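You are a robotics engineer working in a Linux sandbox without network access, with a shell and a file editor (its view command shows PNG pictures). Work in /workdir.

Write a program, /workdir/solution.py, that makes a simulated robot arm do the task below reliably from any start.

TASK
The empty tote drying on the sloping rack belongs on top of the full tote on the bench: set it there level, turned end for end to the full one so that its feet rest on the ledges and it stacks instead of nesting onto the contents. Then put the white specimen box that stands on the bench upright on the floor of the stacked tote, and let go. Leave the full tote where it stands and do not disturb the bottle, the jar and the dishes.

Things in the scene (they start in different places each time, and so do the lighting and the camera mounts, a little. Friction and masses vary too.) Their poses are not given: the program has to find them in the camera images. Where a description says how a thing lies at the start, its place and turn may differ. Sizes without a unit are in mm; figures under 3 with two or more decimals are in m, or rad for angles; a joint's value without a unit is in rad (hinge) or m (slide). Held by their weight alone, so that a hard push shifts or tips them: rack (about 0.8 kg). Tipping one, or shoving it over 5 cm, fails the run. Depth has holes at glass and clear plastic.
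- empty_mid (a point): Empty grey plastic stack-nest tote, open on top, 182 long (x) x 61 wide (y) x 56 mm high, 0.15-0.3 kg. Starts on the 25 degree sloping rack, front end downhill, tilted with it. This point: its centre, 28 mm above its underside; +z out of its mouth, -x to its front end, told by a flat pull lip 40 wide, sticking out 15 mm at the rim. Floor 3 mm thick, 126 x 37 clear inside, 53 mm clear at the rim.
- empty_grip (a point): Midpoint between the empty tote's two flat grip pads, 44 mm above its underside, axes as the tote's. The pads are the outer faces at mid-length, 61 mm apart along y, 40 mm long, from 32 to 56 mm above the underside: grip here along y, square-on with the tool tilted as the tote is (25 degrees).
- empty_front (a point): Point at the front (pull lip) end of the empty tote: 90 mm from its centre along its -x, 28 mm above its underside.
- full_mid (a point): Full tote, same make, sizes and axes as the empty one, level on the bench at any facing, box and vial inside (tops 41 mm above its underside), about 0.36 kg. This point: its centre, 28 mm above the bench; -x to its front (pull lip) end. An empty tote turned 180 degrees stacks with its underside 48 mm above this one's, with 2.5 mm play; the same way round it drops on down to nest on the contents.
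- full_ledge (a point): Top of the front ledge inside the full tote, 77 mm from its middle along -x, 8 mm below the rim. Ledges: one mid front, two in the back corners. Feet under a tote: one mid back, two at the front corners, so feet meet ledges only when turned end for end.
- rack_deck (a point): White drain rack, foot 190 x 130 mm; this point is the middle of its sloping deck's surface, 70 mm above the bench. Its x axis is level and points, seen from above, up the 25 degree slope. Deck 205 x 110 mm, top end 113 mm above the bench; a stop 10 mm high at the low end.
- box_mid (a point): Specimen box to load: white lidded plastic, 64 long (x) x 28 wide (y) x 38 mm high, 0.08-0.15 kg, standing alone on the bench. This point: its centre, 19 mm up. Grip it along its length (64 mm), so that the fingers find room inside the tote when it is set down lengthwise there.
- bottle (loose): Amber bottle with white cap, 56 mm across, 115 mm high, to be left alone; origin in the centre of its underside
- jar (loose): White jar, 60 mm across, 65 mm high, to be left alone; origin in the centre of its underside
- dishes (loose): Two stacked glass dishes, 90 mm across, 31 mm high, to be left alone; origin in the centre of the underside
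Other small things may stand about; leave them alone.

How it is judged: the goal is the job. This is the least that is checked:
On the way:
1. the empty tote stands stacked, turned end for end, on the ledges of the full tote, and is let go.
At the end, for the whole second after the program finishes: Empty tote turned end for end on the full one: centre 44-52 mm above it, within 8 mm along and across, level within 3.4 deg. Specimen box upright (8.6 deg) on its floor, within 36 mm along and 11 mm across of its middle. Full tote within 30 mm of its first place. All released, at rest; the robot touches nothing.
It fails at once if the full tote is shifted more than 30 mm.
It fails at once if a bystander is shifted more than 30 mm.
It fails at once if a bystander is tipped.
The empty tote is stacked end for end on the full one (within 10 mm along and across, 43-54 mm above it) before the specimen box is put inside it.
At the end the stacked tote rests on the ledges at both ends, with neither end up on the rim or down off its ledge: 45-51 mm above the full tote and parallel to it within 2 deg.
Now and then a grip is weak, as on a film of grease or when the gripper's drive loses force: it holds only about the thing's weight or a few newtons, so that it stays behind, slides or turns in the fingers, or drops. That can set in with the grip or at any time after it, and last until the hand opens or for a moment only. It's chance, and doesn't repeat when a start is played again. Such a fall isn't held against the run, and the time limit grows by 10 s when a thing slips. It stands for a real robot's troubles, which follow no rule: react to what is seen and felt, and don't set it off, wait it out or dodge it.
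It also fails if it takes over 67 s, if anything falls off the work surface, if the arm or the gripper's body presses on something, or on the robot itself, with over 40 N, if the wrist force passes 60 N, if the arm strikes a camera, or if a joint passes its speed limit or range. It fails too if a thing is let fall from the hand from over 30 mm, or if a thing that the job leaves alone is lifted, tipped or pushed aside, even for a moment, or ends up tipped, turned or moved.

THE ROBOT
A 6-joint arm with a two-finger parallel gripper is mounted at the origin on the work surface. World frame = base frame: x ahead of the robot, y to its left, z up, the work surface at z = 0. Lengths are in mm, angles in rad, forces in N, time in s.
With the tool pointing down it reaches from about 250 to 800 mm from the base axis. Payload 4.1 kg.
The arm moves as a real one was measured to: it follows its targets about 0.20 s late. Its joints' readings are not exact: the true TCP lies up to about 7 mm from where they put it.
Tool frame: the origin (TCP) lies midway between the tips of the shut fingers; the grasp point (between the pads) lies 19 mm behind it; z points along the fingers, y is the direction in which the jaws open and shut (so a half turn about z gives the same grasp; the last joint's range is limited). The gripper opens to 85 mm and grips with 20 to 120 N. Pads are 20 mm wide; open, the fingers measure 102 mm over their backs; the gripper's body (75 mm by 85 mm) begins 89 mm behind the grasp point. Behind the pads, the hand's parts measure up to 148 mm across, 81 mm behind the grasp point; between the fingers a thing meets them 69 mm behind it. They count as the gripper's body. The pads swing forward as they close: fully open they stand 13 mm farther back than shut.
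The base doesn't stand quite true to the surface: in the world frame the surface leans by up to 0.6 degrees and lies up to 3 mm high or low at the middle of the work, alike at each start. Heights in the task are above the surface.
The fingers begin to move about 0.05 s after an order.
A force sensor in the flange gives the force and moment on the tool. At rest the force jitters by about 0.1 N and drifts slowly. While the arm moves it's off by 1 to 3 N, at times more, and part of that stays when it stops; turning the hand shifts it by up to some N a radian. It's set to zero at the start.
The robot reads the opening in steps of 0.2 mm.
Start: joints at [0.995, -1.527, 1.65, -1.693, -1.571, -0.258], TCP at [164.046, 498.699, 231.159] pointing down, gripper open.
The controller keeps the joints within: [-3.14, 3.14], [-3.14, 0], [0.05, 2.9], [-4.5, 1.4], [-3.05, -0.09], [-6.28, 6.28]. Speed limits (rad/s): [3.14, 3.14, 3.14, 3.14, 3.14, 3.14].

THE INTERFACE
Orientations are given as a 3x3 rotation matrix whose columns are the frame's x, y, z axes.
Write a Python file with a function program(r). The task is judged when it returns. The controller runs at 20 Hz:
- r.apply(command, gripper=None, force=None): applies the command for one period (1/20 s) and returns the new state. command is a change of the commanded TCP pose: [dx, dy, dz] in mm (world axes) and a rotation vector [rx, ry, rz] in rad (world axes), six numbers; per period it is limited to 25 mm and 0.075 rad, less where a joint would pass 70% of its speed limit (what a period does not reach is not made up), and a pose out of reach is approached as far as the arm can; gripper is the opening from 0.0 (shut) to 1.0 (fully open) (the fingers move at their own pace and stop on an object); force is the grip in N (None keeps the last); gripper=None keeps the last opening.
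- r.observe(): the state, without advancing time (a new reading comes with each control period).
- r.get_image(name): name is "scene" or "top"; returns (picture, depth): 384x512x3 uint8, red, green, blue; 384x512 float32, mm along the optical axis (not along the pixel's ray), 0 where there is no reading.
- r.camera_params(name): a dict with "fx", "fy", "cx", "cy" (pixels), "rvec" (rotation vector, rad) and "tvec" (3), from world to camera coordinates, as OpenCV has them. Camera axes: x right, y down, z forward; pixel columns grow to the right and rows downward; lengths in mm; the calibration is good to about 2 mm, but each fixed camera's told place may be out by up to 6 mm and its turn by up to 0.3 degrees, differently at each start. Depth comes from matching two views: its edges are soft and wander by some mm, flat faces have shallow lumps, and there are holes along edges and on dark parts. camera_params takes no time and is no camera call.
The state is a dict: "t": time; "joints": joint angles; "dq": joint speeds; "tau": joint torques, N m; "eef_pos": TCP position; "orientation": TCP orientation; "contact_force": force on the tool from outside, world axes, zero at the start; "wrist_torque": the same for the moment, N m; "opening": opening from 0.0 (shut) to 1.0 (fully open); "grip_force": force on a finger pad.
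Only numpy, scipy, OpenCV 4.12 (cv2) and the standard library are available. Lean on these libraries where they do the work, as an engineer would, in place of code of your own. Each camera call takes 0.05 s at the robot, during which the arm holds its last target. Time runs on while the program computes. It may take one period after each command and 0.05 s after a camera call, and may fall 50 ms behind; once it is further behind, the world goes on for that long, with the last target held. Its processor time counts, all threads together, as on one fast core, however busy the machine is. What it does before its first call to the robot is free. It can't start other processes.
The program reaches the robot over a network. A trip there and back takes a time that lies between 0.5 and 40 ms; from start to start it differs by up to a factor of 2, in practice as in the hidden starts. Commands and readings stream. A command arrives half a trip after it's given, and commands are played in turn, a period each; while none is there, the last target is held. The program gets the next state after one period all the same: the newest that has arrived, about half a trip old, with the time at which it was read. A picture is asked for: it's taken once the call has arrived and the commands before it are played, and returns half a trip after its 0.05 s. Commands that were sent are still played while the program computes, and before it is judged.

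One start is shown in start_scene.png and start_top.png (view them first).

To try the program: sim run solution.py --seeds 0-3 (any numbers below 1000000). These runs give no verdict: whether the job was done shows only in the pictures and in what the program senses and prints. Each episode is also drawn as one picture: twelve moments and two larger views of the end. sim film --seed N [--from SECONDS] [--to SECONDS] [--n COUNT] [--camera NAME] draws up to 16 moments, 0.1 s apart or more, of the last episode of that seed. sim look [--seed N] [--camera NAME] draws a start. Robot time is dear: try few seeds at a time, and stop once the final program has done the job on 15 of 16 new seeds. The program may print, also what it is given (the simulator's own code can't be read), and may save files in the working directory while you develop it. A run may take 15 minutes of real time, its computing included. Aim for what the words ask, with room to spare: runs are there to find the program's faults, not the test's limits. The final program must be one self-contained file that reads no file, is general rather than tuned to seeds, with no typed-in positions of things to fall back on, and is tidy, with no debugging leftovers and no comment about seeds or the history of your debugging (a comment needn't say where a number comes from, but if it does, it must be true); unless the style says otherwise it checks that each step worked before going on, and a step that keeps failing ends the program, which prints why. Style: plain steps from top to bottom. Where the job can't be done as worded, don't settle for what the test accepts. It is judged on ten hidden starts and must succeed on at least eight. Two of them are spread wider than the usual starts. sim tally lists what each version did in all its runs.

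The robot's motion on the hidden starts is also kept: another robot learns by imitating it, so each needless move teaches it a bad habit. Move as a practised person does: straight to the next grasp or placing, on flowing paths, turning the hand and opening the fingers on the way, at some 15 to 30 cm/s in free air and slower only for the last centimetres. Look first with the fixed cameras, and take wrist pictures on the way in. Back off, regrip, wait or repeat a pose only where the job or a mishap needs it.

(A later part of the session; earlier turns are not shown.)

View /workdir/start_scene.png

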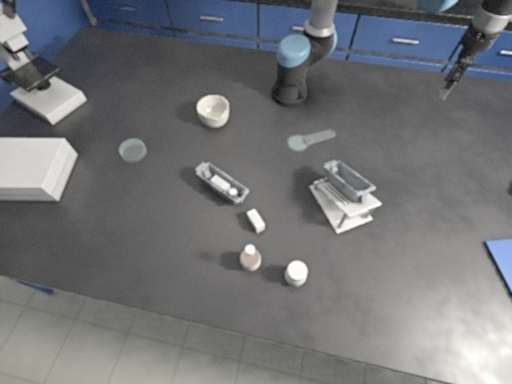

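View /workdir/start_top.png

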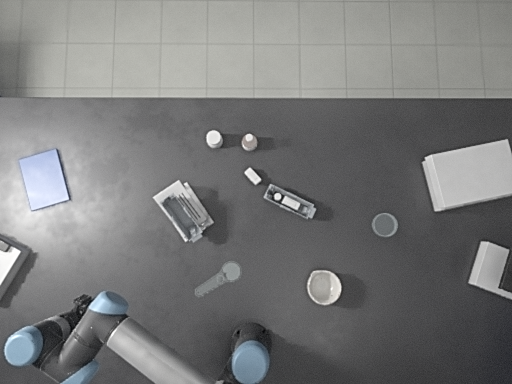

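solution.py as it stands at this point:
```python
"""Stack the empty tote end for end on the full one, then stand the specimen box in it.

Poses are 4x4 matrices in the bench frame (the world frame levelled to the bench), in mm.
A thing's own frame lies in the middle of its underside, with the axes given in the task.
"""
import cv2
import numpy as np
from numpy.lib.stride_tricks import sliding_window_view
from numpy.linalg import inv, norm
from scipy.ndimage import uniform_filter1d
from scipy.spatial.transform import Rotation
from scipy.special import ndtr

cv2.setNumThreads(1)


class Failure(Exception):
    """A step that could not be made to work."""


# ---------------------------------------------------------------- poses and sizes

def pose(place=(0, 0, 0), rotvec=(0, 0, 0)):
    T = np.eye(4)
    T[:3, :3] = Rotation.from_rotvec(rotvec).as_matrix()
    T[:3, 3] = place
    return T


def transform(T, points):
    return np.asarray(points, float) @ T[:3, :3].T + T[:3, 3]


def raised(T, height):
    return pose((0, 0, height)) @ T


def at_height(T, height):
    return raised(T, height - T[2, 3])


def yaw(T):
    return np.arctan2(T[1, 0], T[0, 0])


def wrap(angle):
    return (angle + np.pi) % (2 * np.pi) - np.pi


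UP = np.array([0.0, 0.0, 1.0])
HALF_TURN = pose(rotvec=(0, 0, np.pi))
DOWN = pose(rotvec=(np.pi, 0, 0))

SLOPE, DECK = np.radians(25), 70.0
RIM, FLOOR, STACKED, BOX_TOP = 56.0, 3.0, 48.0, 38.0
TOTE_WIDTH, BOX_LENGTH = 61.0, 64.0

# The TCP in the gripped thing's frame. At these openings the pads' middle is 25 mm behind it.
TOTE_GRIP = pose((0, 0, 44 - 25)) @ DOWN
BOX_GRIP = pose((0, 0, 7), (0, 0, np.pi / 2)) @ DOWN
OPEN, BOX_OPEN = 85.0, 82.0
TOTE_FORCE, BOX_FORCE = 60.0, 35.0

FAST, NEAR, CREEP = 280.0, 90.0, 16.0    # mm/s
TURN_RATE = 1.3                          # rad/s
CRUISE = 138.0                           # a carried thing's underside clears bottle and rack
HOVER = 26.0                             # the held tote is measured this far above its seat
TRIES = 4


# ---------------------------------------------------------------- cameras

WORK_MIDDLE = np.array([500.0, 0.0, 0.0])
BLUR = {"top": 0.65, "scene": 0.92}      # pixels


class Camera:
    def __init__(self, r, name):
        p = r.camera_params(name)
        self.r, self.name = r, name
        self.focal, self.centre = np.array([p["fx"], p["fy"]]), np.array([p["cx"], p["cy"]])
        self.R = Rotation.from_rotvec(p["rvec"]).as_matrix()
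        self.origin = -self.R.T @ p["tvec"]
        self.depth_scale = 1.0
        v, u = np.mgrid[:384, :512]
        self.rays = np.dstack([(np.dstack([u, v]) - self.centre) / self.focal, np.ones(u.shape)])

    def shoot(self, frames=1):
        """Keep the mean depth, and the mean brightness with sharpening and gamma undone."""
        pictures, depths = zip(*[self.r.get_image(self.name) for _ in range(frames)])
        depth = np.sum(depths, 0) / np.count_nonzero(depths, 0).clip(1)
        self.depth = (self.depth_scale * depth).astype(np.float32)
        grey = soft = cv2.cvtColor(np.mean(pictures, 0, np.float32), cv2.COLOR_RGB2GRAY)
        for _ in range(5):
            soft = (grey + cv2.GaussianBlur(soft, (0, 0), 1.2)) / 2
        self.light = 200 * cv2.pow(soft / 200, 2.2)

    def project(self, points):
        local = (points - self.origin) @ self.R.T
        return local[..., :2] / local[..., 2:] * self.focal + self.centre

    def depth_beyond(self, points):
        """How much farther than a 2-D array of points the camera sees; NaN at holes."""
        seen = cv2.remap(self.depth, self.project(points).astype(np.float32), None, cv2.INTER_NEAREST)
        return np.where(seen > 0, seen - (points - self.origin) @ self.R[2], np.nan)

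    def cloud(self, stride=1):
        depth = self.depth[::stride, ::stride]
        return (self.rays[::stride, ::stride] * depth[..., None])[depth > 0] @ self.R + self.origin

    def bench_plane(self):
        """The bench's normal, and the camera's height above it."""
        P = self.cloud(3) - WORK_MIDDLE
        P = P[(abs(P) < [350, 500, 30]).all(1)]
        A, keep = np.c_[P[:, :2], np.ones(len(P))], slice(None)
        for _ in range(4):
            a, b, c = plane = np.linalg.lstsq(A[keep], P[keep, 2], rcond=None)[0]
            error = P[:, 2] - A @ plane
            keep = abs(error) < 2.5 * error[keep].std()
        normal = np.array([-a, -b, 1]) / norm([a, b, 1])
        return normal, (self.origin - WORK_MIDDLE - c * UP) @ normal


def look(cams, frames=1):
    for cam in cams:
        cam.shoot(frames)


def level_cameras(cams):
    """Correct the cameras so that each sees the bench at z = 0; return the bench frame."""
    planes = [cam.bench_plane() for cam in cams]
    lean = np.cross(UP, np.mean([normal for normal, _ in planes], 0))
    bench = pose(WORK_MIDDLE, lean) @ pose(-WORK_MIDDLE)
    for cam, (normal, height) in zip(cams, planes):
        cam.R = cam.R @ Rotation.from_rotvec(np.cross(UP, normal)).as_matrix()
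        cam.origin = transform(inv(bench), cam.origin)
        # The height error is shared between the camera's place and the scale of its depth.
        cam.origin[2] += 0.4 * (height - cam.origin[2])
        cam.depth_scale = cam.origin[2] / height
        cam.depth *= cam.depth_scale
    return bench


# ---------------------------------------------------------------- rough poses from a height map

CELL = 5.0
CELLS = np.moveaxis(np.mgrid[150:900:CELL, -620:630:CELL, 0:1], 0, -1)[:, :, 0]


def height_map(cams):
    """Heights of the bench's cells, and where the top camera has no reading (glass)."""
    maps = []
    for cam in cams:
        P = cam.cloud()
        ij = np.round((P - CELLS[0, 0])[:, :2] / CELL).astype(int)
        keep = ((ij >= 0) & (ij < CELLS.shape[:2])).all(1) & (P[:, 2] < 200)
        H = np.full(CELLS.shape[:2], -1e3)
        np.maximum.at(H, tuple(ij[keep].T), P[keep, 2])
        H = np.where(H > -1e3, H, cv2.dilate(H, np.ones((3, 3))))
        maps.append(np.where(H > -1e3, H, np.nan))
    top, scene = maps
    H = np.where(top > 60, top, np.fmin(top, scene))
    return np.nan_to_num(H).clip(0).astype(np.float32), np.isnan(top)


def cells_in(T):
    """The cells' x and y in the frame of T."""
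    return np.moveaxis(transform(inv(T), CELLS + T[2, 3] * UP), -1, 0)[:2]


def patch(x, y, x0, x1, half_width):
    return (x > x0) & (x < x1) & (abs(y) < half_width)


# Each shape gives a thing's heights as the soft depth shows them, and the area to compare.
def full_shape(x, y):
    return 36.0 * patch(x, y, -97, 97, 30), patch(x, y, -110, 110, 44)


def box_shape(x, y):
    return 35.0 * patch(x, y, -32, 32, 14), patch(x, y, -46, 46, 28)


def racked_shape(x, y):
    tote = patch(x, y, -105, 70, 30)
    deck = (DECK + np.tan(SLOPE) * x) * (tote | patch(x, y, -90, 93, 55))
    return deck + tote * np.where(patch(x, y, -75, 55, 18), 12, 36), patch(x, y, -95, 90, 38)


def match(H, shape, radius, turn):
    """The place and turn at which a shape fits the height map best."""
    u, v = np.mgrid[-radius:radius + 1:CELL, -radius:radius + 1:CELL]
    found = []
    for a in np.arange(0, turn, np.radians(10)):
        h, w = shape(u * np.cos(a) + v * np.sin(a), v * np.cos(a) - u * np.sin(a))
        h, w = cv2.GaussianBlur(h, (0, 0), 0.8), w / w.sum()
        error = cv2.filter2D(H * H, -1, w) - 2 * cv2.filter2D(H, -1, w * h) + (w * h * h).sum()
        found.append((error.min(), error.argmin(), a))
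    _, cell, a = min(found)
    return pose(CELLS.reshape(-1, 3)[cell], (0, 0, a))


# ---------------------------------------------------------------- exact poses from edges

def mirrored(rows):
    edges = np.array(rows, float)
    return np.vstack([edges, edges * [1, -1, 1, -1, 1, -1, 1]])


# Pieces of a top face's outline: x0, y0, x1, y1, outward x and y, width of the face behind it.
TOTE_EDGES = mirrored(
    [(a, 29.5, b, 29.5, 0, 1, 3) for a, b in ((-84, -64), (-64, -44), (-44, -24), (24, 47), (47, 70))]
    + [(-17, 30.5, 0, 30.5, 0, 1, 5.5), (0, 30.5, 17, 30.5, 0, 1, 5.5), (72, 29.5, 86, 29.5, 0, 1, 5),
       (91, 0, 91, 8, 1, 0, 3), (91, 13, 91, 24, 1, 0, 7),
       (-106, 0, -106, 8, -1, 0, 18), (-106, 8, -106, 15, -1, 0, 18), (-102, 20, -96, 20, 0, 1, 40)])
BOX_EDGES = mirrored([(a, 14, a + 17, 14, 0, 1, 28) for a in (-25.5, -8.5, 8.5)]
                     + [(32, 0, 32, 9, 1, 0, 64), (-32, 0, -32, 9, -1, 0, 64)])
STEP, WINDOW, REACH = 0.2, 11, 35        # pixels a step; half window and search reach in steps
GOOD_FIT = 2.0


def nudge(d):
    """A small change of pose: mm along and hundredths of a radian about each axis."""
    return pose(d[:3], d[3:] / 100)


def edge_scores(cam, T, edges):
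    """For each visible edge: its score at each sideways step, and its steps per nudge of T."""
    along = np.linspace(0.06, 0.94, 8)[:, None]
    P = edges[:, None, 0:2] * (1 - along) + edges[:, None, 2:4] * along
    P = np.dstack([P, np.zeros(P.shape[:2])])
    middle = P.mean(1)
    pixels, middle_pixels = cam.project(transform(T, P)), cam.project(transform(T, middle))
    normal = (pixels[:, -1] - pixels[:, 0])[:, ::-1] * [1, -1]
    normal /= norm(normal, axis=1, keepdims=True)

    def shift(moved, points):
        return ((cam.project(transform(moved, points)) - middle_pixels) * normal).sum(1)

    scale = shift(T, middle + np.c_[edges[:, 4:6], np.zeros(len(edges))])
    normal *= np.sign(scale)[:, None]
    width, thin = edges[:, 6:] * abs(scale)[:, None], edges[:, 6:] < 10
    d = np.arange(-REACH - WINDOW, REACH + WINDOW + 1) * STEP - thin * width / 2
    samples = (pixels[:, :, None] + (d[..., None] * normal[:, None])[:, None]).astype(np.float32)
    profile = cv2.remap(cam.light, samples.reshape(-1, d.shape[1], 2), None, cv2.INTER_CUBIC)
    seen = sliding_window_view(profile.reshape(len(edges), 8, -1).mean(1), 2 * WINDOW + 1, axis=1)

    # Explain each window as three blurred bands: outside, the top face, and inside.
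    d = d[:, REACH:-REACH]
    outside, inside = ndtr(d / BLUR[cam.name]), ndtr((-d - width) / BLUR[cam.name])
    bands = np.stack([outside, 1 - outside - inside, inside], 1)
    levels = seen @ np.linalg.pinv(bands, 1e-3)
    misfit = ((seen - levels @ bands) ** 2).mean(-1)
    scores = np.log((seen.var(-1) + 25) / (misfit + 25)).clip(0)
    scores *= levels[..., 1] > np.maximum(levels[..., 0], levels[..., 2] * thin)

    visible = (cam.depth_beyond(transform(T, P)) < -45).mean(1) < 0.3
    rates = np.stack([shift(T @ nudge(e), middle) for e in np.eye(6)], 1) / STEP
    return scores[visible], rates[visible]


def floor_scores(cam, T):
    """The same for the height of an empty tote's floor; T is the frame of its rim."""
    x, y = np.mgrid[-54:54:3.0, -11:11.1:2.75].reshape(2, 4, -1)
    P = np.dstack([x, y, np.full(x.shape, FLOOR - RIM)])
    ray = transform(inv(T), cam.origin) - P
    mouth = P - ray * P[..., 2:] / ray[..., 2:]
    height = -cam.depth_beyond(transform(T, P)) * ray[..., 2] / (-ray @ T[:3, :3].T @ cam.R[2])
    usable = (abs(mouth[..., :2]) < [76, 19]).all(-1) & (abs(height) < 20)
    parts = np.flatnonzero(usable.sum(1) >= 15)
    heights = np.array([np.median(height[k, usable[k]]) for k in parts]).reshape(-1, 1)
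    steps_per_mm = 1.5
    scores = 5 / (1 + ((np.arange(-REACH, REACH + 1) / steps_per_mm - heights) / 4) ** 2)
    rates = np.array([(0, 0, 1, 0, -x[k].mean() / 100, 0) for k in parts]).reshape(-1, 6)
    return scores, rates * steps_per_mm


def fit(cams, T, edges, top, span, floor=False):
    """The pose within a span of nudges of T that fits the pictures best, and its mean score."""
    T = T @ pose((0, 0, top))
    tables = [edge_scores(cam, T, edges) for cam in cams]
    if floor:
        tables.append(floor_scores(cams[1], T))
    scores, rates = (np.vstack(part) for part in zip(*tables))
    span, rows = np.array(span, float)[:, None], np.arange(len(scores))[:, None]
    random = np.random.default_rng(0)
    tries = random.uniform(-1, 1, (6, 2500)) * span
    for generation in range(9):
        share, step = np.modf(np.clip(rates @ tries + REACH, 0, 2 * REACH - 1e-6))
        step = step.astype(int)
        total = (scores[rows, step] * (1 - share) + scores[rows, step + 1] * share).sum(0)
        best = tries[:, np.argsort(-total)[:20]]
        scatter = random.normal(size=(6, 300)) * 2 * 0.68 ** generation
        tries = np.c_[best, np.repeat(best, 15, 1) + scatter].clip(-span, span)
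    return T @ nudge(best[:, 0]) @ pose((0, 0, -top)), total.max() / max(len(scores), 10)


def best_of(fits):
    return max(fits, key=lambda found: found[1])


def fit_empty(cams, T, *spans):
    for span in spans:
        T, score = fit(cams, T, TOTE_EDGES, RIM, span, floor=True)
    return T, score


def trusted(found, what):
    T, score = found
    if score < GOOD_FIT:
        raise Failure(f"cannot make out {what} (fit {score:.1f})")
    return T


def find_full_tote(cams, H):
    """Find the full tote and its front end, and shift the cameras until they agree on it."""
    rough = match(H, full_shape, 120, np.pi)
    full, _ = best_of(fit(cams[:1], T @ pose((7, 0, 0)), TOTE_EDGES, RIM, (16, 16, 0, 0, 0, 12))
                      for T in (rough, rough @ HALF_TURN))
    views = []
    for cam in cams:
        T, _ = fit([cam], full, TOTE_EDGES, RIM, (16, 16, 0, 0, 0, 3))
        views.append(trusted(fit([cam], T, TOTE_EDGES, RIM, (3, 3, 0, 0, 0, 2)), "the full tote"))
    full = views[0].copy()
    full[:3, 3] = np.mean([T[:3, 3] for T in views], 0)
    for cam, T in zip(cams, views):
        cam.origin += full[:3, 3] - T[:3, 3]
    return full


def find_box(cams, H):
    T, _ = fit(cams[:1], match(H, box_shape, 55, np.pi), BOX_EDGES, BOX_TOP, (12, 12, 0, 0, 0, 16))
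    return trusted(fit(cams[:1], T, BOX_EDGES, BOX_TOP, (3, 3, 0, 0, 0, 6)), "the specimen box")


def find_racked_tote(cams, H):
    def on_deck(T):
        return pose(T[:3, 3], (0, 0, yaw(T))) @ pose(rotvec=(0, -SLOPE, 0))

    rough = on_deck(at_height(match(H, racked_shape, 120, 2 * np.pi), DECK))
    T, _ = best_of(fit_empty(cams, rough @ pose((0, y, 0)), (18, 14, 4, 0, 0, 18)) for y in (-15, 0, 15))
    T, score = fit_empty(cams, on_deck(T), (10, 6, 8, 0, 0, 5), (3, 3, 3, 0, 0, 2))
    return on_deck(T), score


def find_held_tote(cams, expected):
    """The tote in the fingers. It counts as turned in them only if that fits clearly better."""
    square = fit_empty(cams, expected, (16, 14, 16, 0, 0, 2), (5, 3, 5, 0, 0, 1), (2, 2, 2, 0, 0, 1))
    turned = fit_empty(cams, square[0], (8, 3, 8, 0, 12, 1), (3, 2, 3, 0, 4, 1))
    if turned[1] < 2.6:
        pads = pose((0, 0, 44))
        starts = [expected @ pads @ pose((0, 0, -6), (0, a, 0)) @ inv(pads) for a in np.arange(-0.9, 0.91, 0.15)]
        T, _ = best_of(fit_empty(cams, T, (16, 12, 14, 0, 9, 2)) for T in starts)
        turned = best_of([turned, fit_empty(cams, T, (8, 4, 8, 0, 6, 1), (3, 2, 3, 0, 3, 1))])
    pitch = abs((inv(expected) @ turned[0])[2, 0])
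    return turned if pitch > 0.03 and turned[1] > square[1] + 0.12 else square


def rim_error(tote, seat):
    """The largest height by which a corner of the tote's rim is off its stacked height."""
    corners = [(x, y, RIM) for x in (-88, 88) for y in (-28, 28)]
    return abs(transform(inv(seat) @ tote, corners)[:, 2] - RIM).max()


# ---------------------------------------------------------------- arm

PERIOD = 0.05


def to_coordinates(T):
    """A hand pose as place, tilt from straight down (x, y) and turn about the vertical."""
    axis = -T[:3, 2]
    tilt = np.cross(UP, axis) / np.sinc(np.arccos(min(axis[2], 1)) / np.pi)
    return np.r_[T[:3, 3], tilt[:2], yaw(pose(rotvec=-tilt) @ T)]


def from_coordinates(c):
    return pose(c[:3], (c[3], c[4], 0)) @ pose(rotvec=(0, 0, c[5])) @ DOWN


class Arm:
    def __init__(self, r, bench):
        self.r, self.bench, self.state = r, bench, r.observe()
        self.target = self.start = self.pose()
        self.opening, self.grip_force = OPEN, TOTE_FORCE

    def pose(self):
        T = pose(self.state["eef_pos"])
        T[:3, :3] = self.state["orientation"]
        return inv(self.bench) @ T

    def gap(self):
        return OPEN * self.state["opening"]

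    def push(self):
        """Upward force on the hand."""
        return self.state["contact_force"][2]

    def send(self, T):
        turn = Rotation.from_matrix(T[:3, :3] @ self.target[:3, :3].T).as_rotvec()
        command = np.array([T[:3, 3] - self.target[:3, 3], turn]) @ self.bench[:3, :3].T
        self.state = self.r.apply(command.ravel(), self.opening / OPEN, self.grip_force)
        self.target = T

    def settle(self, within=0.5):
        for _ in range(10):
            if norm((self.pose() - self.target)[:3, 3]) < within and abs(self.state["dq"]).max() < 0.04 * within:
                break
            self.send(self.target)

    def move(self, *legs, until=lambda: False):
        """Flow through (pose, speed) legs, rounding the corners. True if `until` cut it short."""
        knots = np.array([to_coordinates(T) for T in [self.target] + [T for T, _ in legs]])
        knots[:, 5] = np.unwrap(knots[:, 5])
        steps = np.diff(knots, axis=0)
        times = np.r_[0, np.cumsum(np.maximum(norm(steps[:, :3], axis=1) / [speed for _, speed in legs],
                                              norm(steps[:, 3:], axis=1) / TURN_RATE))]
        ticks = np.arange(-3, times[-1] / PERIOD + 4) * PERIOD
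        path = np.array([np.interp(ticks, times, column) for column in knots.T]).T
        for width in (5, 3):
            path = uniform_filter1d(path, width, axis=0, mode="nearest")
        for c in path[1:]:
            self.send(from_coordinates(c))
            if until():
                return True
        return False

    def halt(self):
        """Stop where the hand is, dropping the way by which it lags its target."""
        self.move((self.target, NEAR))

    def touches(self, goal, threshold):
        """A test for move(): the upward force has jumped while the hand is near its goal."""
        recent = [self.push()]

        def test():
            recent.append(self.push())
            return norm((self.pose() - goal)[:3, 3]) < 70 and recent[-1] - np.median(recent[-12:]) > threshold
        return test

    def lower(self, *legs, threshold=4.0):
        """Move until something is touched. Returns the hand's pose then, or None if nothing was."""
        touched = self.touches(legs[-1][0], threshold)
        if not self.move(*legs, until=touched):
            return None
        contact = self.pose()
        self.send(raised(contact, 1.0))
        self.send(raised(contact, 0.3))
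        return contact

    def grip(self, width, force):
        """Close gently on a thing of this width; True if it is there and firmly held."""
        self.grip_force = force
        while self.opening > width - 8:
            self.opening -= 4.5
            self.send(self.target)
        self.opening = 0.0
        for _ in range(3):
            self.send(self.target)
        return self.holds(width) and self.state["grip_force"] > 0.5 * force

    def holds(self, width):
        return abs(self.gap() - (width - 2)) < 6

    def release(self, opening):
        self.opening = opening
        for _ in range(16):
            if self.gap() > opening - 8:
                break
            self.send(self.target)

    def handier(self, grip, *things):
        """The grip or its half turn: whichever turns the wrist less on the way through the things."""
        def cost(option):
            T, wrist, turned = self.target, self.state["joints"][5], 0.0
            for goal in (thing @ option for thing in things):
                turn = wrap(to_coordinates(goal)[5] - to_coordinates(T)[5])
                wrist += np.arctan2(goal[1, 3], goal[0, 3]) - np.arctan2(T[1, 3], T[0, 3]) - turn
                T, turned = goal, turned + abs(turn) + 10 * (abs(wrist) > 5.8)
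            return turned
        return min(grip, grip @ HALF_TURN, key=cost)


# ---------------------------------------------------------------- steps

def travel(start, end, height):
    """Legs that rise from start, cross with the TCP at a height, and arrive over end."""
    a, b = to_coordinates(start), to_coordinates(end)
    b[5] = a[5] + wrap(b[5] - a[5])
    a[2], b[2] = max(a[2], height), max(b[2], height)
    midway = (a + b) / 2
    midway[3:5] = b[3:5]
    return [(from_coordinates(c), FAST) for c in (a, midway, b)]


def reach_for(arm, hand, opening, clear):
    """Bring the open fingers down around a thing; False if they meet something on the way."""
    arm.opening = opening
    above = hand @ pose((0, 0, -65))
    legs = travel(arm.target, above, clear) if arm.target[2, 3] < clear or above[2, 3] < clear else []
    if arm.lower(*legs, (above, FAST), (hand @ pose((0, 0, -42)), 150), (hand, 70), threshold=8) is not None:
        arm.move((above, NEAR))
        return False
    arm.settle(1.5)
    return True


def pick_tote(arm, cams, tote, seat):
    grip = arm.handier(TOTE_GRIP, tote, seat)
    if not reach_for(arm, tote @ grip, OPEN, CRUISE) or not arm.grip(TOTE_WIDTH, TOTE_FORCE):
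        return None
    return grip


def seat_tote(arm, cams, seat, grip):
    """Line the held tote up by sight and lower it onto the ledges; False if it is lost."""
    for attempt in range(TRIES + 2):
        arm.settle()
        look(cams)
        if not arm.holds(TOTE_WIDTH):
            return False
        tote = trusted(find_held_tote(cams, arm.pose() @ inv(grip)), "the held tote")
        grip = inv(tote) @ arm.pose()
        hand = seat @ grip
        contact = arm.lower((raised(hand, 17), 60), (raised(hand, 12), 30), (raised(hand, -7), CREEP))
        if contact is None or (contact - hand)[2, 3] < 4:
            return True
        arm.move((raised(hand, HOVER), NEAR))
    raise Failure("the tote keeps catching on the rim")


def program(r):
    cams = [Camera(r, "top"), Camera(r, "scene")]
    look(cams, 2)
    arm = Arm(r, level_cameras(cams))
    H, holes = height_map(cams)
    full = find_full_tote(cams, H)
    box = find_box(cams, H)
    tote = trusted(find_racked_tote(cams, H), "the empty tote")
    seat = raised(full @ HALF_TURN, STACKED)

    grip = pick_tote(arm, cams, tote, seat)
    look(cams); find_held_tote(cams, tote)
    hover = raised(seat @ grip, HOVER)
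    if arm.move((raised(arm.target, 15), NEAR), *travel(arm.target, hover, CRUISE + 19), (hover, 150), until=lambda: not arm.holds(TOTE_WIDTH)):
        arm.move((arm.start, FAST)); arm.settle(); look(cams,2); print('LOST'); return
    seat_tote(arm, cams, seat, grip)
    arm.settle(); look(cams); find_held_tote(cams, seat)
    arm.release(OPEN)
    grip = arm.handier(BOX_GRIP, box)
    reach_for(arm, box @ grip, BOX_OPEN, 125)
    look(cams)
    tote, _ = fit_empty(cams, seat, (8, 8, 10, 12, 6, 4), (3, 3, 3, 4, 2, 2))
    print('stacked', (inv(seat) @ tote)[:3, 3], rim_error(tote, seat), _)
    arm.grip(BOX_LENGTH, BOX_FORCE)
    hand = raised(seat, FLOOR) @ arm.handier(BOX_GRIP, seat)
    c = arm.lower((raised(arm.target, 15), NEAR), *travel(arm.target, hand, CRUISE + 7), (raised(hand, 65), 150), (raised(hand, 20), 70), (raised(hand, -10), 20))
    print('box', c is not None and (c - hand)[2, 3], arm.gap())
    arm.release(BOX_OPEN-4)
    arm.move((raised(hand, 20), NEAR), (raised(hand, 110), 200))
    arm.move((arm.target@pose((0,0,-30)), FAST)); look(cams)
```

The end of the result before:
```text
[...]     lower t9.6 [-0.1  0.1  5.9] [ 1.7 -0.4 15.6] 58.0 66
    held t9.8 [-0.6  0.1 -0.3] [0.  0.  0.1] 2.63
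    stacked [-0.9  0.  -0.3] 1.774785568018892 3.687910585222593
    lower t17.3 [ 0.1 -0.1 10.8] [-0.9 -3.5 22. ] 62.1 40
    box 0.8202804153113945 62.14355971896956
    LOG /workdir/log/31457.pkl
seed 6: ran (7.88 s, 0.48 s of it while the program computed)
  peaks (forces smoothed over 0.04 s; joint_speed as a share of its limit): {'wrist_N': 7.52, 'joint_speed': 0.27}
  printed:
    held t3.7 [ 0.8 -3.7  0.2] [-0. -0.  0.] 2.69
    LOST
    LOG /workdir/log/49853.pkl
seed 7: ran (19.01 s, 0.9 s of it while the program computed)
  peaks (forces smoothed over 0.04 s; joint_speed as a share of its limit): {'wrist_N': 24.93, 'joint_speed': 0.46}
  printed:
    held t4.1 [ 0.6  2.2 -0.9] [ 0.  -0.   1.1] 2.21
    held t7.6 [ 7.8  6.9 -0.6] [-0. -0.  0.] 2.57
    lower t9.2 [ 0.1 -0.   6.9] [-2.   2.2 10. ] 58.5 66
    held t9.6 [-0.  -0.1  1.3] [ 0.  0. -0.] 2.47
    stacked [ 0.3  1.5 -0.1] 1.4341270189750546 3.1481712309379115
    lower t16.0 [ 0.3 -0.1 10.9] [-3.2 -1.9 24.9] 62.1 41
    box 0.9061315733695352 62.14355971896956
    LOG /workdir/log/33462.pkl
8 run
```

```bash
cd /workdir; sim film --seed 6 --from 3.4 --to 6 --n 12; cat > sh.py <<'E'
import pickle,sys,numpy as np
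np.set_printoptions(linewidth=200,suppress=True,precision=1)
d=pickle.load(open(f'log/{sys.argv[1]}.pkl','rb'))
for l in d['log'][::int(sys.argv[4]) if len(sys.argv)>4 else 1]:
    if float(sys.argv[2])<l['t']<float(sys.argv[3]): print('%.2f'%l['t'],l['eef_pos'],round(l['opening']*85,1),round(l['grip_force'],1),l['contact_force'],(l['wrist_torque']*100))
E
python3 sh.py 49853 3.2 5.4; echo; python3 sh.py 26082 3.8 8 3; echo; python3 sh.py 26082 12.3 17 3
```

```text
picture: /workdir/pics/part_0_6.png
3.23 [445.2 387.5  94.1] 72.8 0.0 [ 2.8 -2.1  2.4] [-52.2  49.    6.8]
3.28 [445.2 387.5  94. ] 68.1 0.3 [ 2.8 -2.7  2.8] [-50.5  52.6   8.8]
3.33 [445.2 387.6  94.1] 63.7 0.2 [ 2.3 -1.3  2.8] [-29.1  56.8  16.5]
3.38 [445.2 387.6  94.2] 59.6 29.4 [ 2.3 -3.1 10.6] [-19.1  -4.9   0.9]
3.43 [445.6 387.8  94.7] 58.2 64.5 [ 0.6 -3.   8.3] [-42.4  51.9  11. ]
3.48 [445.5 387.8  94.7] 58.2 64.4 [ 0.7 -2.9  9. ] [-35.3  38.1  11.5]
3.53 [445.5 387.8  94.7] 58.2 64.2 [ 1.5 -2.4  7.6] [-14.8  22.6  14.5]
3.58 [445.6 387.7  94.7] 58.2 64.3 [ 0.8 -3.1  8.7] [-26.7  34.5  12.3]
3.77 [445.3 387.6  94.1] 60.4 7.0 [ 1.8 -2.3  2.8] [-38.1  50.8   7.8]
3.82 [445.3 387.6  94.1] 60.4 7.0 [ 2.2 -2.1  2.1] [-35.5  45.2   8. ]
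3.87 [445.2 387.6  94.1] 60.4 6.9 [ 2. -2.  1.] [-36.9  55.1   8.3]
3.92 [445.1 387.5  94.3] 60.4 6.9 [ 1.9 -1.5  0.9] [-41.3  62.7   9.2]
3.97 [445.1 387.5  95. ] 60.4 6.8 [ 2.2 -1.   0.6] [-39.4  63.2   9.7]
4.02 [445.1 387.5  96.4] 60.4 6.5 [ 2.  -1.9  0.9] [-43.8  64.5   9.5]
4.07 [445.1 387.4  98.8] 60.4 6.2 [ 2. -2.  1.] [-44.4  63.1   9.8]
4.12 [445.2 387.4 102.7] 60.4 5.7 [ 1.8 -1.5  0.4] [-43.6  63.5   9.3]
4.17 [445.2 387.3 108.2] 60.4 6.4 [ 1.9 -1.7 -0.1] [-40.   68.3  10.2]
4.22 [445.5 387.1 115.2] 60.3 7.1 [ 1.9 -0.8  0.6] [-34.2  67.7  12.6]
4.27 [446.  386.1 123.2] 60.1 7.2 [ 1.5 -0.4  2.6] [-32.9  68.4  10.3]
4.32 [447.1 383.9 131.5] 58.4 0.7 [-0.3  2.4  2.4] [26.4 89.3 40.7]
4.37 [448.8 379.8 139.1] 47.1 0.3 [2.2 0.7 2.3] [-18.2  61.2  19.6]
4.42 [451.1 373.8 145.3] 35.3 0.3 [-0.3 -0.2  2.4] [-25.1  67.9  14.9]
4.47 [454.  366.4 150. ] 23.3 0.3 [ 1.4 -2.4  2.9] [-44.7  53.5   3.9]
4.52 [456.2 359.8 153.3] 11.3 0.0 [ 1.8 -3.2  3. ] [-58.6  35.4  -3.2]
4.57 [457.  355.4 155.6] 1.0 0.0 [ 3.2 -3.   2.9] [-60.1  31.9  -1.7]
4.62 [456.  353.2 157.3] 0.0 0.0 [ 3.  -2.6  1.3] [-54.9  33.4  -2.3]
4.67 [453.  353.  158.8] 0.0 0.0 [ 3.2 -2.9  2.5] [-55.8  30.5  -0.2]
4.72 [448.  354.5 160.6] 0.0 0.0 [ 2.6 -2.4  1.3] [-52.5  32.8  -1.2]
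4.77 [441.  357.6 162.6] 0.0 0.0 [ 2.8 -3.5  2.1] [-52.8  33.4  -0.6]
4.82 [432.4 361.8 164.9] 0.0 0.0 [ 3.3 -1.3  2. ] [-43.7  32.    3.8]
4.87 [422.5 366.8 167.4] 0.0 0.0 [ 2.8 -2.   1.3] [-41.8  34.3   1.3]
4.92 [411.8 372.4 170.1] 0.0 0.0 [ 3.2 -1.6  0.8] [-40.7  32.4   4. ]
4.97 [400.5 378.3 173. ] 0.0 0.0 [ 2.1 -2.   1.8] [-39.7  33.9   2.3]
5.02 [389.  384.3 175.9] 0.0 0.0 [ 2.5 -0.2  2.2] [-34.8  30.3   4.2]
5.07 [377.2 390.5 178.8] 0.0 0.0 [ 1.5 -1.7  1.2] [-31.6  33.2   1.4]
5.12 [365.2 396.6 181.7] 0.0 0.0 [ 3.2 -1.7  0.6] [-30.   27.2   4.1]
5.17 [353.2 402.9 184.7] 0.0 0.0 [ 2.1 -1.4  0.7] [-29.5  24.6   5.2]
5.22 [341.1 409.1 187.7] 0.0 0.0 [ 0.3 -0.4 -0.1] [-23.2  27.1   2.5]
5.27 [329.  415.3 190.6] 0.0 0.0 [ 1.1 -0.8 -0.7] [-21.8  23.9   3.7]
5.32 [316.9 421.6 193.6] 0.0 0.0 [ 1.9 -1.2  1.1] [-27.8  20.6   2.1]
5.37 [304.7 427.8 196.6] 0.0 0.0 [ 2.4 -1.5  0. ] [-24.   18.7   2.4]

3.92 [574.7 303.7  92.7] 58.2 64.7 [-1.6  5.7  4. ] [ 8.3 56.8  2.5]
4.08 [574.7 303.7  92.8] 58.2 64.5 [-1.6  5.5  4.6] [ 7.4 48.7  2.7]
4.47 [574.6 303.8  92.8] 58.2 64.2 [0.7 5.8 1.7] [20.1 23.8  9.6]
4.62 [574.1 303.5  94.2] 58.2 64.4 [ 0.1  4.7 -5.2] [  6.5 107.2   2.3]
4.78 [574.1 303.4 105.8] 58.2 64.5 [ 0.6  4.5 -4.7] [  9.8 106.5   2.7]
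4.92 [574.5 301.3 129.5] 58.2 64.4 [-0.3  6.1 -3.2] [20.6 96.5  6.1]
5.08 [573.7 290.  148.5] 58.2 64.5 [-0.7  6.7 -3.6] [20.6 89.5  5.2]
5.22 [571.6 269.2 155. ] 58.2 64.5 [ 0.5  4.1 -4.3] [10.5 79.9  2.7]
5.38 [569.1 245.  156.5] 58.2 64.5 [-1.6  4.6 -2.9] [ 9.5 67.3  2.2]
5.53 [566.4 220.1 156.8] 58.2 64.5 [-0.8  2.3 -4.7] [ 2.5 54.   0.6]
5.67 [563.7 195.  156.7] 58.2 64.5 [ 0.2  1.7 -1.6] [ 2.1 36.7  0.4]
5.83 [561.  169.9 156.7] 58.2 64.5 [ 0.1  0.6 -2.2] [ 0.1 18.2  0.5]
5.97 [558.3 144.6 156.7] 58.2 64.5 [ 2.2 -0.3 -2.5] [-0.6  0.3  1.1]
6.12 [555.4 118.7 156.7] 58.2 64.5 [ 0.4 -0.3 -3.2] [-1.7 -3.5  1.1]
6.28 [552.5  92.3 156.7] 58.2 64.5 [ 1.  -0.9 -2.9] [ -5.  -10.    1.5]
6.42 [549.6  65.8 156.7] 58.2 64.5 [ 1.7 -0.5 -3.8] [-4.2 -9.3 -0.3]
6.58 [546.7  39.2 156.5] 58.2 64.5 [ 2.7 -0.5 -3.7] [ -6.  -11.9   0.9]
6.72 [543.9  12.6 156.5] 58.2 64.5 [ 2.9  0.1 -2.5] [ -6.6 -15.9   0.1]
6.88 [541.1 -13.  155.6] 58.2 64.5 [ 4.5 -1.6 -2.6] [-17.4 -16.   -0.5]
7.03 [539.1 -31.5 148.7] 58.2 64.5 [ 4.7 -1.1 -1.3] [-18.2 -16.   -0.1]
7.17 [538.1 -38.9 132.4] 58.2 64.5 [ 5.2 -1.8 -1.6] [-13.7 -20.7  -1.9]
7.33 [537.6 -40.6 112.7] 58.2 64.5 [ 6.2 -0.4 -2.1] [ -6.1 -20.5  -0.8]
7.47 [537.2 -40.9  99. ] 58.2 64.5 [ 5.3 -1.3 -2.9] [ -9.  -19.9  -2.8]
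7.62 [537.1 -40.9  93.9] 58.2 64.5 [ 5.6 -1.1 -3. ] [ -6.6 -19.8  -2.3]
7.90 [537.1 -41.   92.4] 58.2 64.5 [ 6.1 -0.5 -3.1] [ -5.9 -20.8  -0.8]

12.40 [ 556.7 -203.7    5.8] 82.0 0.0 [ 6.5 -0.2  0.8] [ -3.3 -22.2  -1.9]
12.55 [ 556.7 -203.7    5.5] 69.7 0.0 [ 6.6 -0.   0.2] [ -3.7 -23.3  -2.5]
12.70 [ 557.2 -203.9    6.1] 62.0 40.3 [6.2 0.1 6.6] [ 15.  -19.8  -1.8]
12.85 [ 557.1 -204.     6.1] 62.0 40.3 [6.2 0.1 6.8] [ 13.2 -17.9  -2.1]
13.00 [ 556.9 -203.8    6.2] 62.0 39.6 [ 6.5 -0.3 -1.1] [ -4.4 -20.1  -3.3]
13.15 [ 556.5 -203.7   10.4] 62.0 39.6 [ 6.1 -0.5 -2.4] [ -3.6 -19.9  -3.7]
13.30 [ 556.8 -203.8   27.2] 62.0 39.6 [ 6.   0.  -2.1] [ -6.  -20.5  -3.6]
13.45 [ 557.5 -204.2   58.7] 62.0 39.6 [ 6.8 -0.6 -1.7] [ -6.3 -20.5  -3.4]
13.60 [ 558.2 -204.    96.9] 62.0 39.6 [ 5.9 -1.1 -1.5] [-12.1 -22.4  -3.3]
13.75 [ 557.5 -197.1  126.8] 62.0 39.6 [ 5.8 -2.3 -0.9] [-17.  -21.6  -3.9]
13.90 [ 555.2 -179.7  139.4] 62.0 39.6 [ 7.1  0.1 -1.3] [ -6.9 -22.1  -4.9]
14.05 [ 552.3 -156.9  142.8] 62.0 39.6 [ 6.8  1.  -1.4] [ -5.1 -21.4  -5.6]
14.20 [ 549.3 -132.6  143.7] 62.5 28.7 [ 7.5  0.3 -1. ] [  0.5 -24.9  -8.2]
14.35 [ 546.3 -108.1  143.9] 62.5 28.7 [ 6.9  2.1 -1.8] [  3.  -24.6  -7. ]
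14.50 [543.2 -83.6 144.1] 62.5 28.2 [7.5 1.4 0.4] [  4.8 -24.   -8.2]
14.65 [540.5 -61.1 142.4] 62.5 28.2 [ 8.1  4.2 -0.6] [ 15.6 -25.6  -9.9]
14.80 [538.6 -47.3 133.7] 62.5 28.2 [ 7.7  3.2 -0.1] [ 16.  -24.8  -9. ]
14.95 [537.8 -42.6 120.8] 62.5 28.2 [ 7.2  3.6 -2.1] [  6.9 -24.6  -8.8]
15.10 [537.5 -41.4 109.1] 62.5 28.2 [ 7.5  3.9 -1.7] [  7.7 -25.3  -9.8]
15.25 [537.3 -41.1  98.3] 62.5 28.2 [ 7.9  3.4 -1.6] [  6.4 -25.4  -8.3]
15.40 [537.2 -41.   88.1] 62.5 28.2 [ 7.   3.4 -1.2] [  7.9 -22.7  -8.3]
15.55 [537.1 -41.   80. ] 62.5 28.2 [ 7.7  3.1 -1.3] [  6.5 -26.1  -9.7]
15.70 [537. -41.  75.] 62.5 28.2 [ 6.9  3.8 -0.9] [  8.5 -23.9  -8.4]
15.85 [537.  -40.9  71.4] 62.5 28.2 [ 7.   3.6 -0.4] [  8.1 -23.8  -8.7]
16.00 [537.  -40.9  68.3] 62.5 28.2 [ 7.2  3.7 -1.7] [  8.2 -25.   -9.1]
16.15 [537.  -40.9  65.3] 62.5 28.0 [ 6.2  3.5 -0.3] [  4.4 -18.5  -7.6]
16.30 [536.9 -40.9  62.3] 62.5 27.8 [ 6.5  2.8 -1.7] [ -0.2 -19.6  -7.3]
16.45 [536.9 -40.9  59.3] 62.5 27.9 [6.5 4.1 1.7] [ 1.5 -2.5 -7.4]
16.60 [537.1 -40.9  56.6] 62.5 29.4 [7.2 4.2 2.8] [18.9 -6.9 -9.2]
16.75 [536.9 -40.9  56.4] 66.1 0.0 [7.3 3.8 0.2] [  9.9 -23.7  -8.9]
16.90 [537.  -40.9  57.5] 78.1 0.0 [ 6.9  3.3 -0.2] [  6.9 -23.1  -8.3]
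```

View /workdir/pics/part_0_6.png

```bash
cd /workdir; cat > t7.py <<'E'
import sys,pickle,numpy as np,cv2
import solution as S
from solution import *
np.set_printoptions(linewidth=200,suppress=True,precision=1)
def load(f):
    d=pickle.load(open(f'log/{f}.pkl','rb'))
    class R2:
        def camera_params(s,n): return d['p'][n]
    cams=[Camera(R2(),n) for n in BLUR]
    for c,(R_,o,s) in zip(cams,d['notes']['cams']): c.R,c.origin,c.depth_scale=R_,o,s
    return d,cams
def setim(cams,d,k,n=1):
    for j,c in enumerate(cams):
        assert d['ims'][k+j*n][0]==c.name
        c.raw=d['ims'][k+j*n][2]
        c.r.get_image=lambda n,x=c.raw:x; c.shoot()
def draw(cam,items,c,hs=39,k=4):
    a,b=cam.project(np.array(c)).round().astype(int);im=np.pad(cam.raw[0],((160,160),(160,160),(0,0)))
    t=cv2.resize(im[b-hs+160:b+hs+160,a-hs+160:a+hs+160,::-1],None,fx=k,fy=k,interpolation=cv2.INTER_CUBIC)
    for T,E,z in items:
        for e in E:
            p=(cam.project(transform(T,[[*e[:2],z],[*e[2:4],z]]))-[a-hs,b-hs]+.5)*k-.5
            cv2.line(t,*map(tuple,(p*16).round().astype(int)),(0,0,255),1,cv2.LINE_AA,4)
    return t
def six(D): return np.r_[D[:3,3],Rotation.from_matrix(D[:3,:3]).as_rotvec(degrees=True)]
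if __name__=='__main__':
  rows=[]
  for f in '26082 29676 16965 33462'.split():
    d,cams=load(f);row=[]
    for k,T0,T,n in d['notes']['fits'][:2]:
        setim(cams,d,k);row+=[draw(c,[(T,TOTE_EDGES,56)],transform(T,[0,0,50])) for c in cams]
    setim(cams,d,len(d['ims'])-2);row+=[draw(c,[],transform(T,[0,0,50])) for c in cams]
    rows.append(np.hstack(row))
  cv2.imwrite('pics/z.png',np.vstack(rows))
E
python3 t7.py
```

View /workdir/pics/z.png

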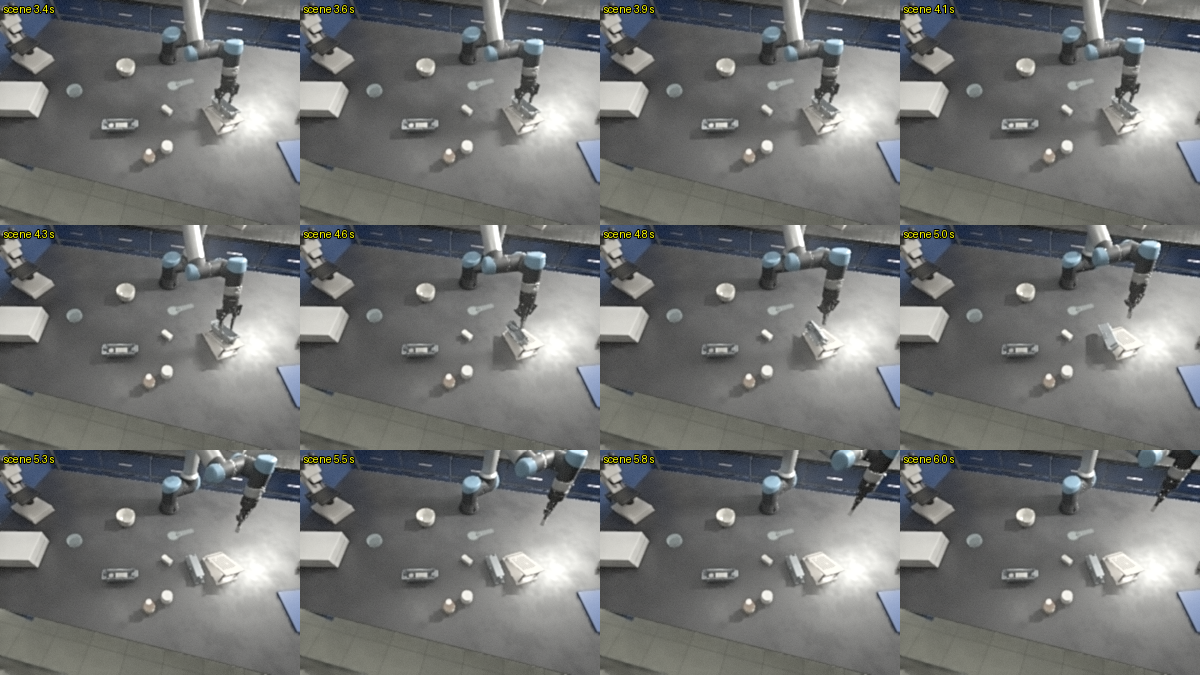

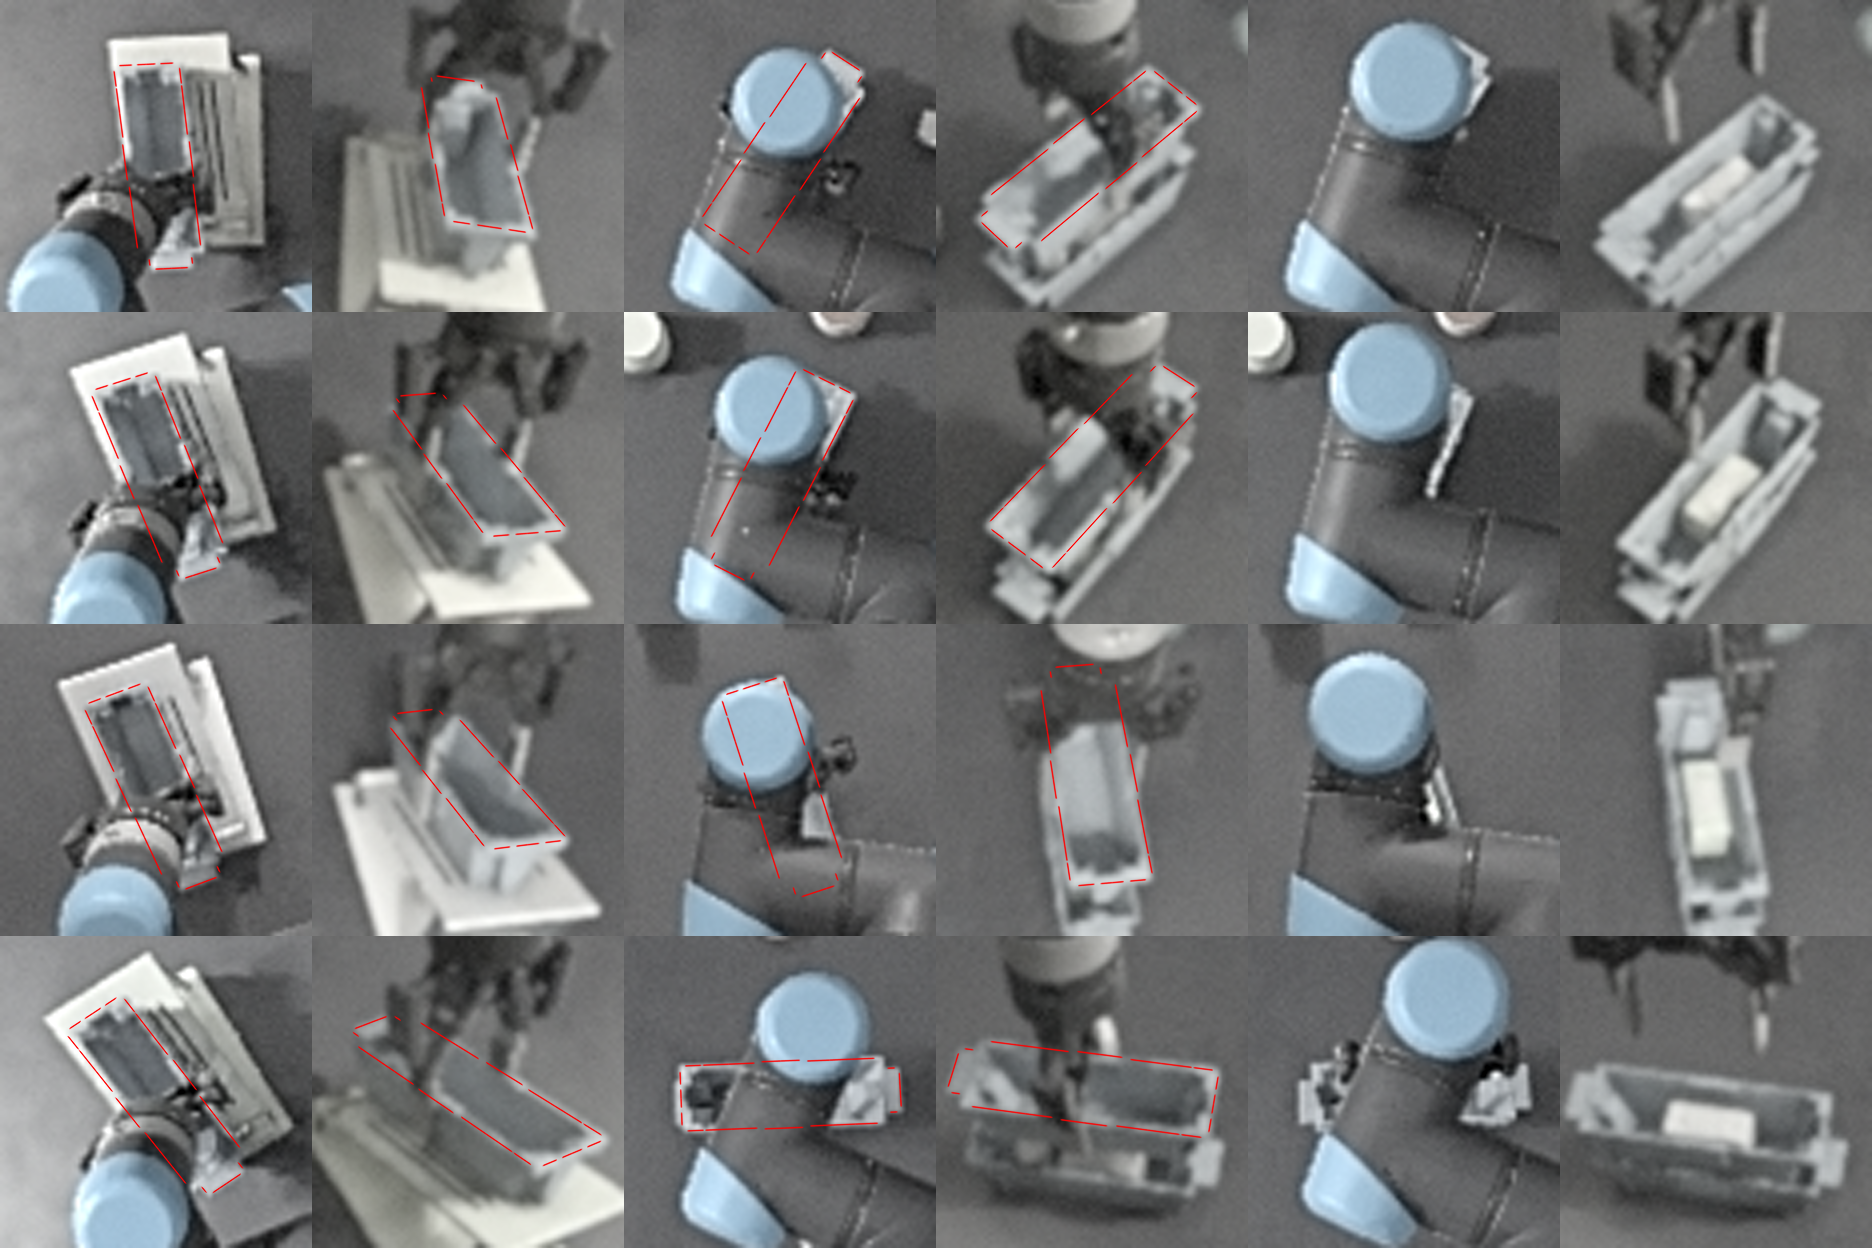

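```bash
cd /workdir; python3 - <<'E'
s=open('solution.py').read()
s=s.replace('''    levels = seen @ np.linalg.pinv(bands, 1e-3)
    misfit = ((seen - levels @ bands) ** 2).mean(-1)
    scores = np.log((seen.var(-1) + 25) / (misfit + 25)).clip(0)
    scores *= levels[..., 1] > np.maximum(levels[..., 0], levels[..., 2] * thin)
''','''    def rate(weight,b):
        pull=np.diag([0,weight,1e-4])
        levels = (seen @ bands.transpose(0,2,1) + pull[1]*b) @ inv(bands @ bands.transpose(0,2,1)+pull)
        misfit = ((seen - levels @ bands) ** 2).mean(-1) + weight*(levels[...,1]-b)**2/bands.shape[-1]
        scores = np.log((seen.var(-1) + EPS) / (misfit + EPS)).clip(0)
        return scores*(levels[..., 1] > (np.maximum(levels[..., 0], levels[..., 2] * thin) if not weight else np.minimum(levels[...,0],levels[...,2]+1e3*~thin)))
    scores=MODE(rate,cam)
''')
s+='\nEPS=25\nMODE=lambda rate,cam: rate(0,0)\n'
open('sx.py','w').write(s)
E
cat > t8.py <<'E'
import sx,sys
sys.modules['solution']=sx
from t7 import *
free=sx.MODE
def lip(cam,T):
    U = cam.project(transform(T, [[(-97, y, RIM) for y in (-8, -4, 0, 4, 8)]]))
    return float(cv2.remap(cam.light, U.astype(np.float32), None, cv2.INTER_LINEAR).mean())
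def armpose(d,n):
    l=d['log'][n-1];T=pose(l['eef_pos']);T[:3,:3]=l['orientation'];return inv(d['notes']['bench'])@T
modes={'free':free,'b1.5':lambda r,c:r(1.5,c.b),'b.3':lambda r,c:r(.3,c.b),'b.05':lambda r,c:r(.05,c.b),
 'mix':lambda r,c:np.maximum(r(1.5,c.b),r(0,0)*.7),'mix2':lambda r,c:np.max([r(1.5,c.b),r(.5,c.b*.5)*.85],0),'sum':lambda r,c:(r(.5,c.b)+r(0,0))/2}
for name,m in modes.items():
  E=[]
  for f in sys.argv[1:]:
    d,cams=load(f);full=d['notes']['full'];setim(cams,d,0,2)
    for c in cams:c.b=lip(c,full)
    sx.MODE=m
    for c in cams:
        T=fit([c],full,TOTE_EDGES,RIM,(3,3,0,0,0,2))[0];c.origin=c.origin+full[:3,3]-T[:3,3]
        if c.name=='top': Y=yaw(T)
    seat=raised(pose(full[:3,3],(0,0,Y))@HALF_TURN,48)
    fits=d['notes']['fits'];setim(cams,d,fits[-1][0]+2)
    tr,sc=fit(cams[:1],seat,TOTE_EDGES,RIM,(5,5,0,0,0,2));nv=len(edge_scores(cams[0],raised(tr,56),TOTE_EDGES)[0])
    Ad=armpose(d,fits[-1][3]);row=[]
    for k,T0,T,n in (fits[-2],fits[-1]):
        setim(cams,d,k);A=armpose(d,n);truth=A@inv(Ad)@tr
        st=pose(truth[:3,3]+[2,-2,2]);st[:3,:3]=(A@inv(Ad)@seat)[:3,:3]
        for yw in(0,1):
            T,s=fit_empty(cams,st,(8,8,8,0,0,yw),(3,3,3,0,0,yw));row+=list(six(inv(truth)@T)[[0,1,2,5]])
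    E.append(row)
    if name in('free','b.3'):print(f,nv,six(inv(seat)@tr)[[0,1,5]],np.array(row))
  print(name,'RMS',np.sqrt(np.mean(np.square(E),0)))
E
OPENBLAS_NUM_THREADS=1 python3 t8.py 38214 16965 50782 29676 26082 31457 33462
```

```text
38214 26 [-0.7 -0.3  0.4] [ 0.8  0.2  2.1 -0.4  0.8  0.2  2.1 -0.4  0.7  0.2  2.1 -0.4  0.6  0.1  1.8 -0.4]
16965 26 [-0.8 -0.5 -0.3] [ 1.   0.3 -0.1  0.3  1.   0.2 -0.1  0.   1.5  0.8  0.6  0.3  0.2  0.6  0.6 -0.3]
50782 23 [ 0.   0.7 -0. ] [-0.  -0.9 -0.9  0.  -0.1 -0.7 -1.1 -0.1  0.1 -0.7  1.   0.   0.2 -0.6  1.   0.1]
29676 26 [-0.7 -1.1  0.3] [ 1.   1.1  1.1 -0.3  1.1  1.   1.2 -0.2  2.2  1.1  2.5 -0.3  2.   2.   2.  -0.8]
26082 26 [-0.   1.5  0.5] [-0.1 -1.2  0.1 -0.5 -0.2 -1.  -0.2 -0.   0.5 -1.3 -0.7 -0.5  0.4 -0.4 -1.3  0.1]
31457 26 [-0. -0. -0.] [ 0.1  0.1 -0.6  0.   0.   0.1 -0.5 -0.1 -0.7  0.7 -0.8  0.  -0.6 -0.3 -0.6  0. ]
33462 26 [0.7 0.7 0.1] [-1.  -0.7 -0.1 -0.1 -0.9 -0.8 -0.  -0.1 -0.7 -0.7  1.2 -0.1 -0.7 -0.9  1.1 -0.3]
free RMS [0.7 0.8 1.  0.3 0.7 0.7 1.  0.2 1.1 0.8 1.4 0.3 0.9 0.9 1.3 0.4]
b1.5 RMS [2.  1.  0.8 0.3 2.  1.1 0.9 0.3 2.2 1.2 1.3 0.3 2.2 1.1 1.2 0.4]
38214 26 [-0.7 -0.4  0.6] [ 1.   1.   2.  -0.6  0.9  0.9  1.6 -0.8  1.   1.1  2.1 -0.6  1.1  1.3  2.2 -0.6]
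16965 26 [-0.8 -0.5 -0.3] [ 4.9 -0.5  0.   0.3  4.7 -0.6 -0.   0.1  5.4 -0.3  0.7  0.3  5.4  0.4  0.7 -0.7]
50782 23 [0.  0.7 0. ] [ 0.1 -0.8 -0.1 -0.   0.1 -0.9 -0.1  0.   0.2 -0.7  1.  -0.   0.1 -0.5  0.5  0.3]
29676 26 [-0.7 -1.1  0.3] [ 1.4  1.2  0.6 -0.3  1.4  1.4  0.6 -0.5  1.7  1.3  1.3 -0.3  1.6  1.9  1.3 -0.7]
26082 26 [0.  1.6 0.5] [-0.1 -1.7 -0.1 -0.5 -0.2 -1.3 -0.4 -0.2  0.6 -1.3  0.1 -0.5  0.5 -0.9 -0.5 -0. ]
31457 26 [ 0. -0.  0.] [ 0.  -0.2 -0.9 -0.   0.  -0.  -0.8 -0.2 -0.3 -0.3 -1.  -0.  -0.5 -0.2 -1.  -0.1]
33462 26 [0.7 0.5 0.2] [-1.  -0.7  0.  -0.2 -0.9 -0.7  0.1 -0.2 -0.9 -0.6  0.4 -0.2 -0.9 -0.7  0.4 -0.1]
b.3 RMS [2.  1.  0.9 0.3 1.9 0.9 0.7 0.4 2.2 0.9 1.1 0.3 2.2 1.  1.1 0.4]
b.05 RMS [2.8 0.8 1.1 0.3 2.8 0.7 1.  0.4 3.2 2.5 3.6 0.3 3.1 2.6 3.6 0.3]
mix RMS [2.3 1.  0.9 0.3 1.8 1.  1.  0.3 2.2 1.2 1.2 0.3 2.2 1.  1.1 0.4]
mix2 RMS [2.8 1.1 1.7 0.3 2.8 1.  1.6 0.3 3.9 2.8 3.8 0.3 3.9 2.7 4.  0.5]
sum RMS [0.7 1.  0.8 0.3 0.8 0.9 0.9 0.3 0.8 0.9 1.2 0.3 0.7 0.9 1.3 0.4]
```

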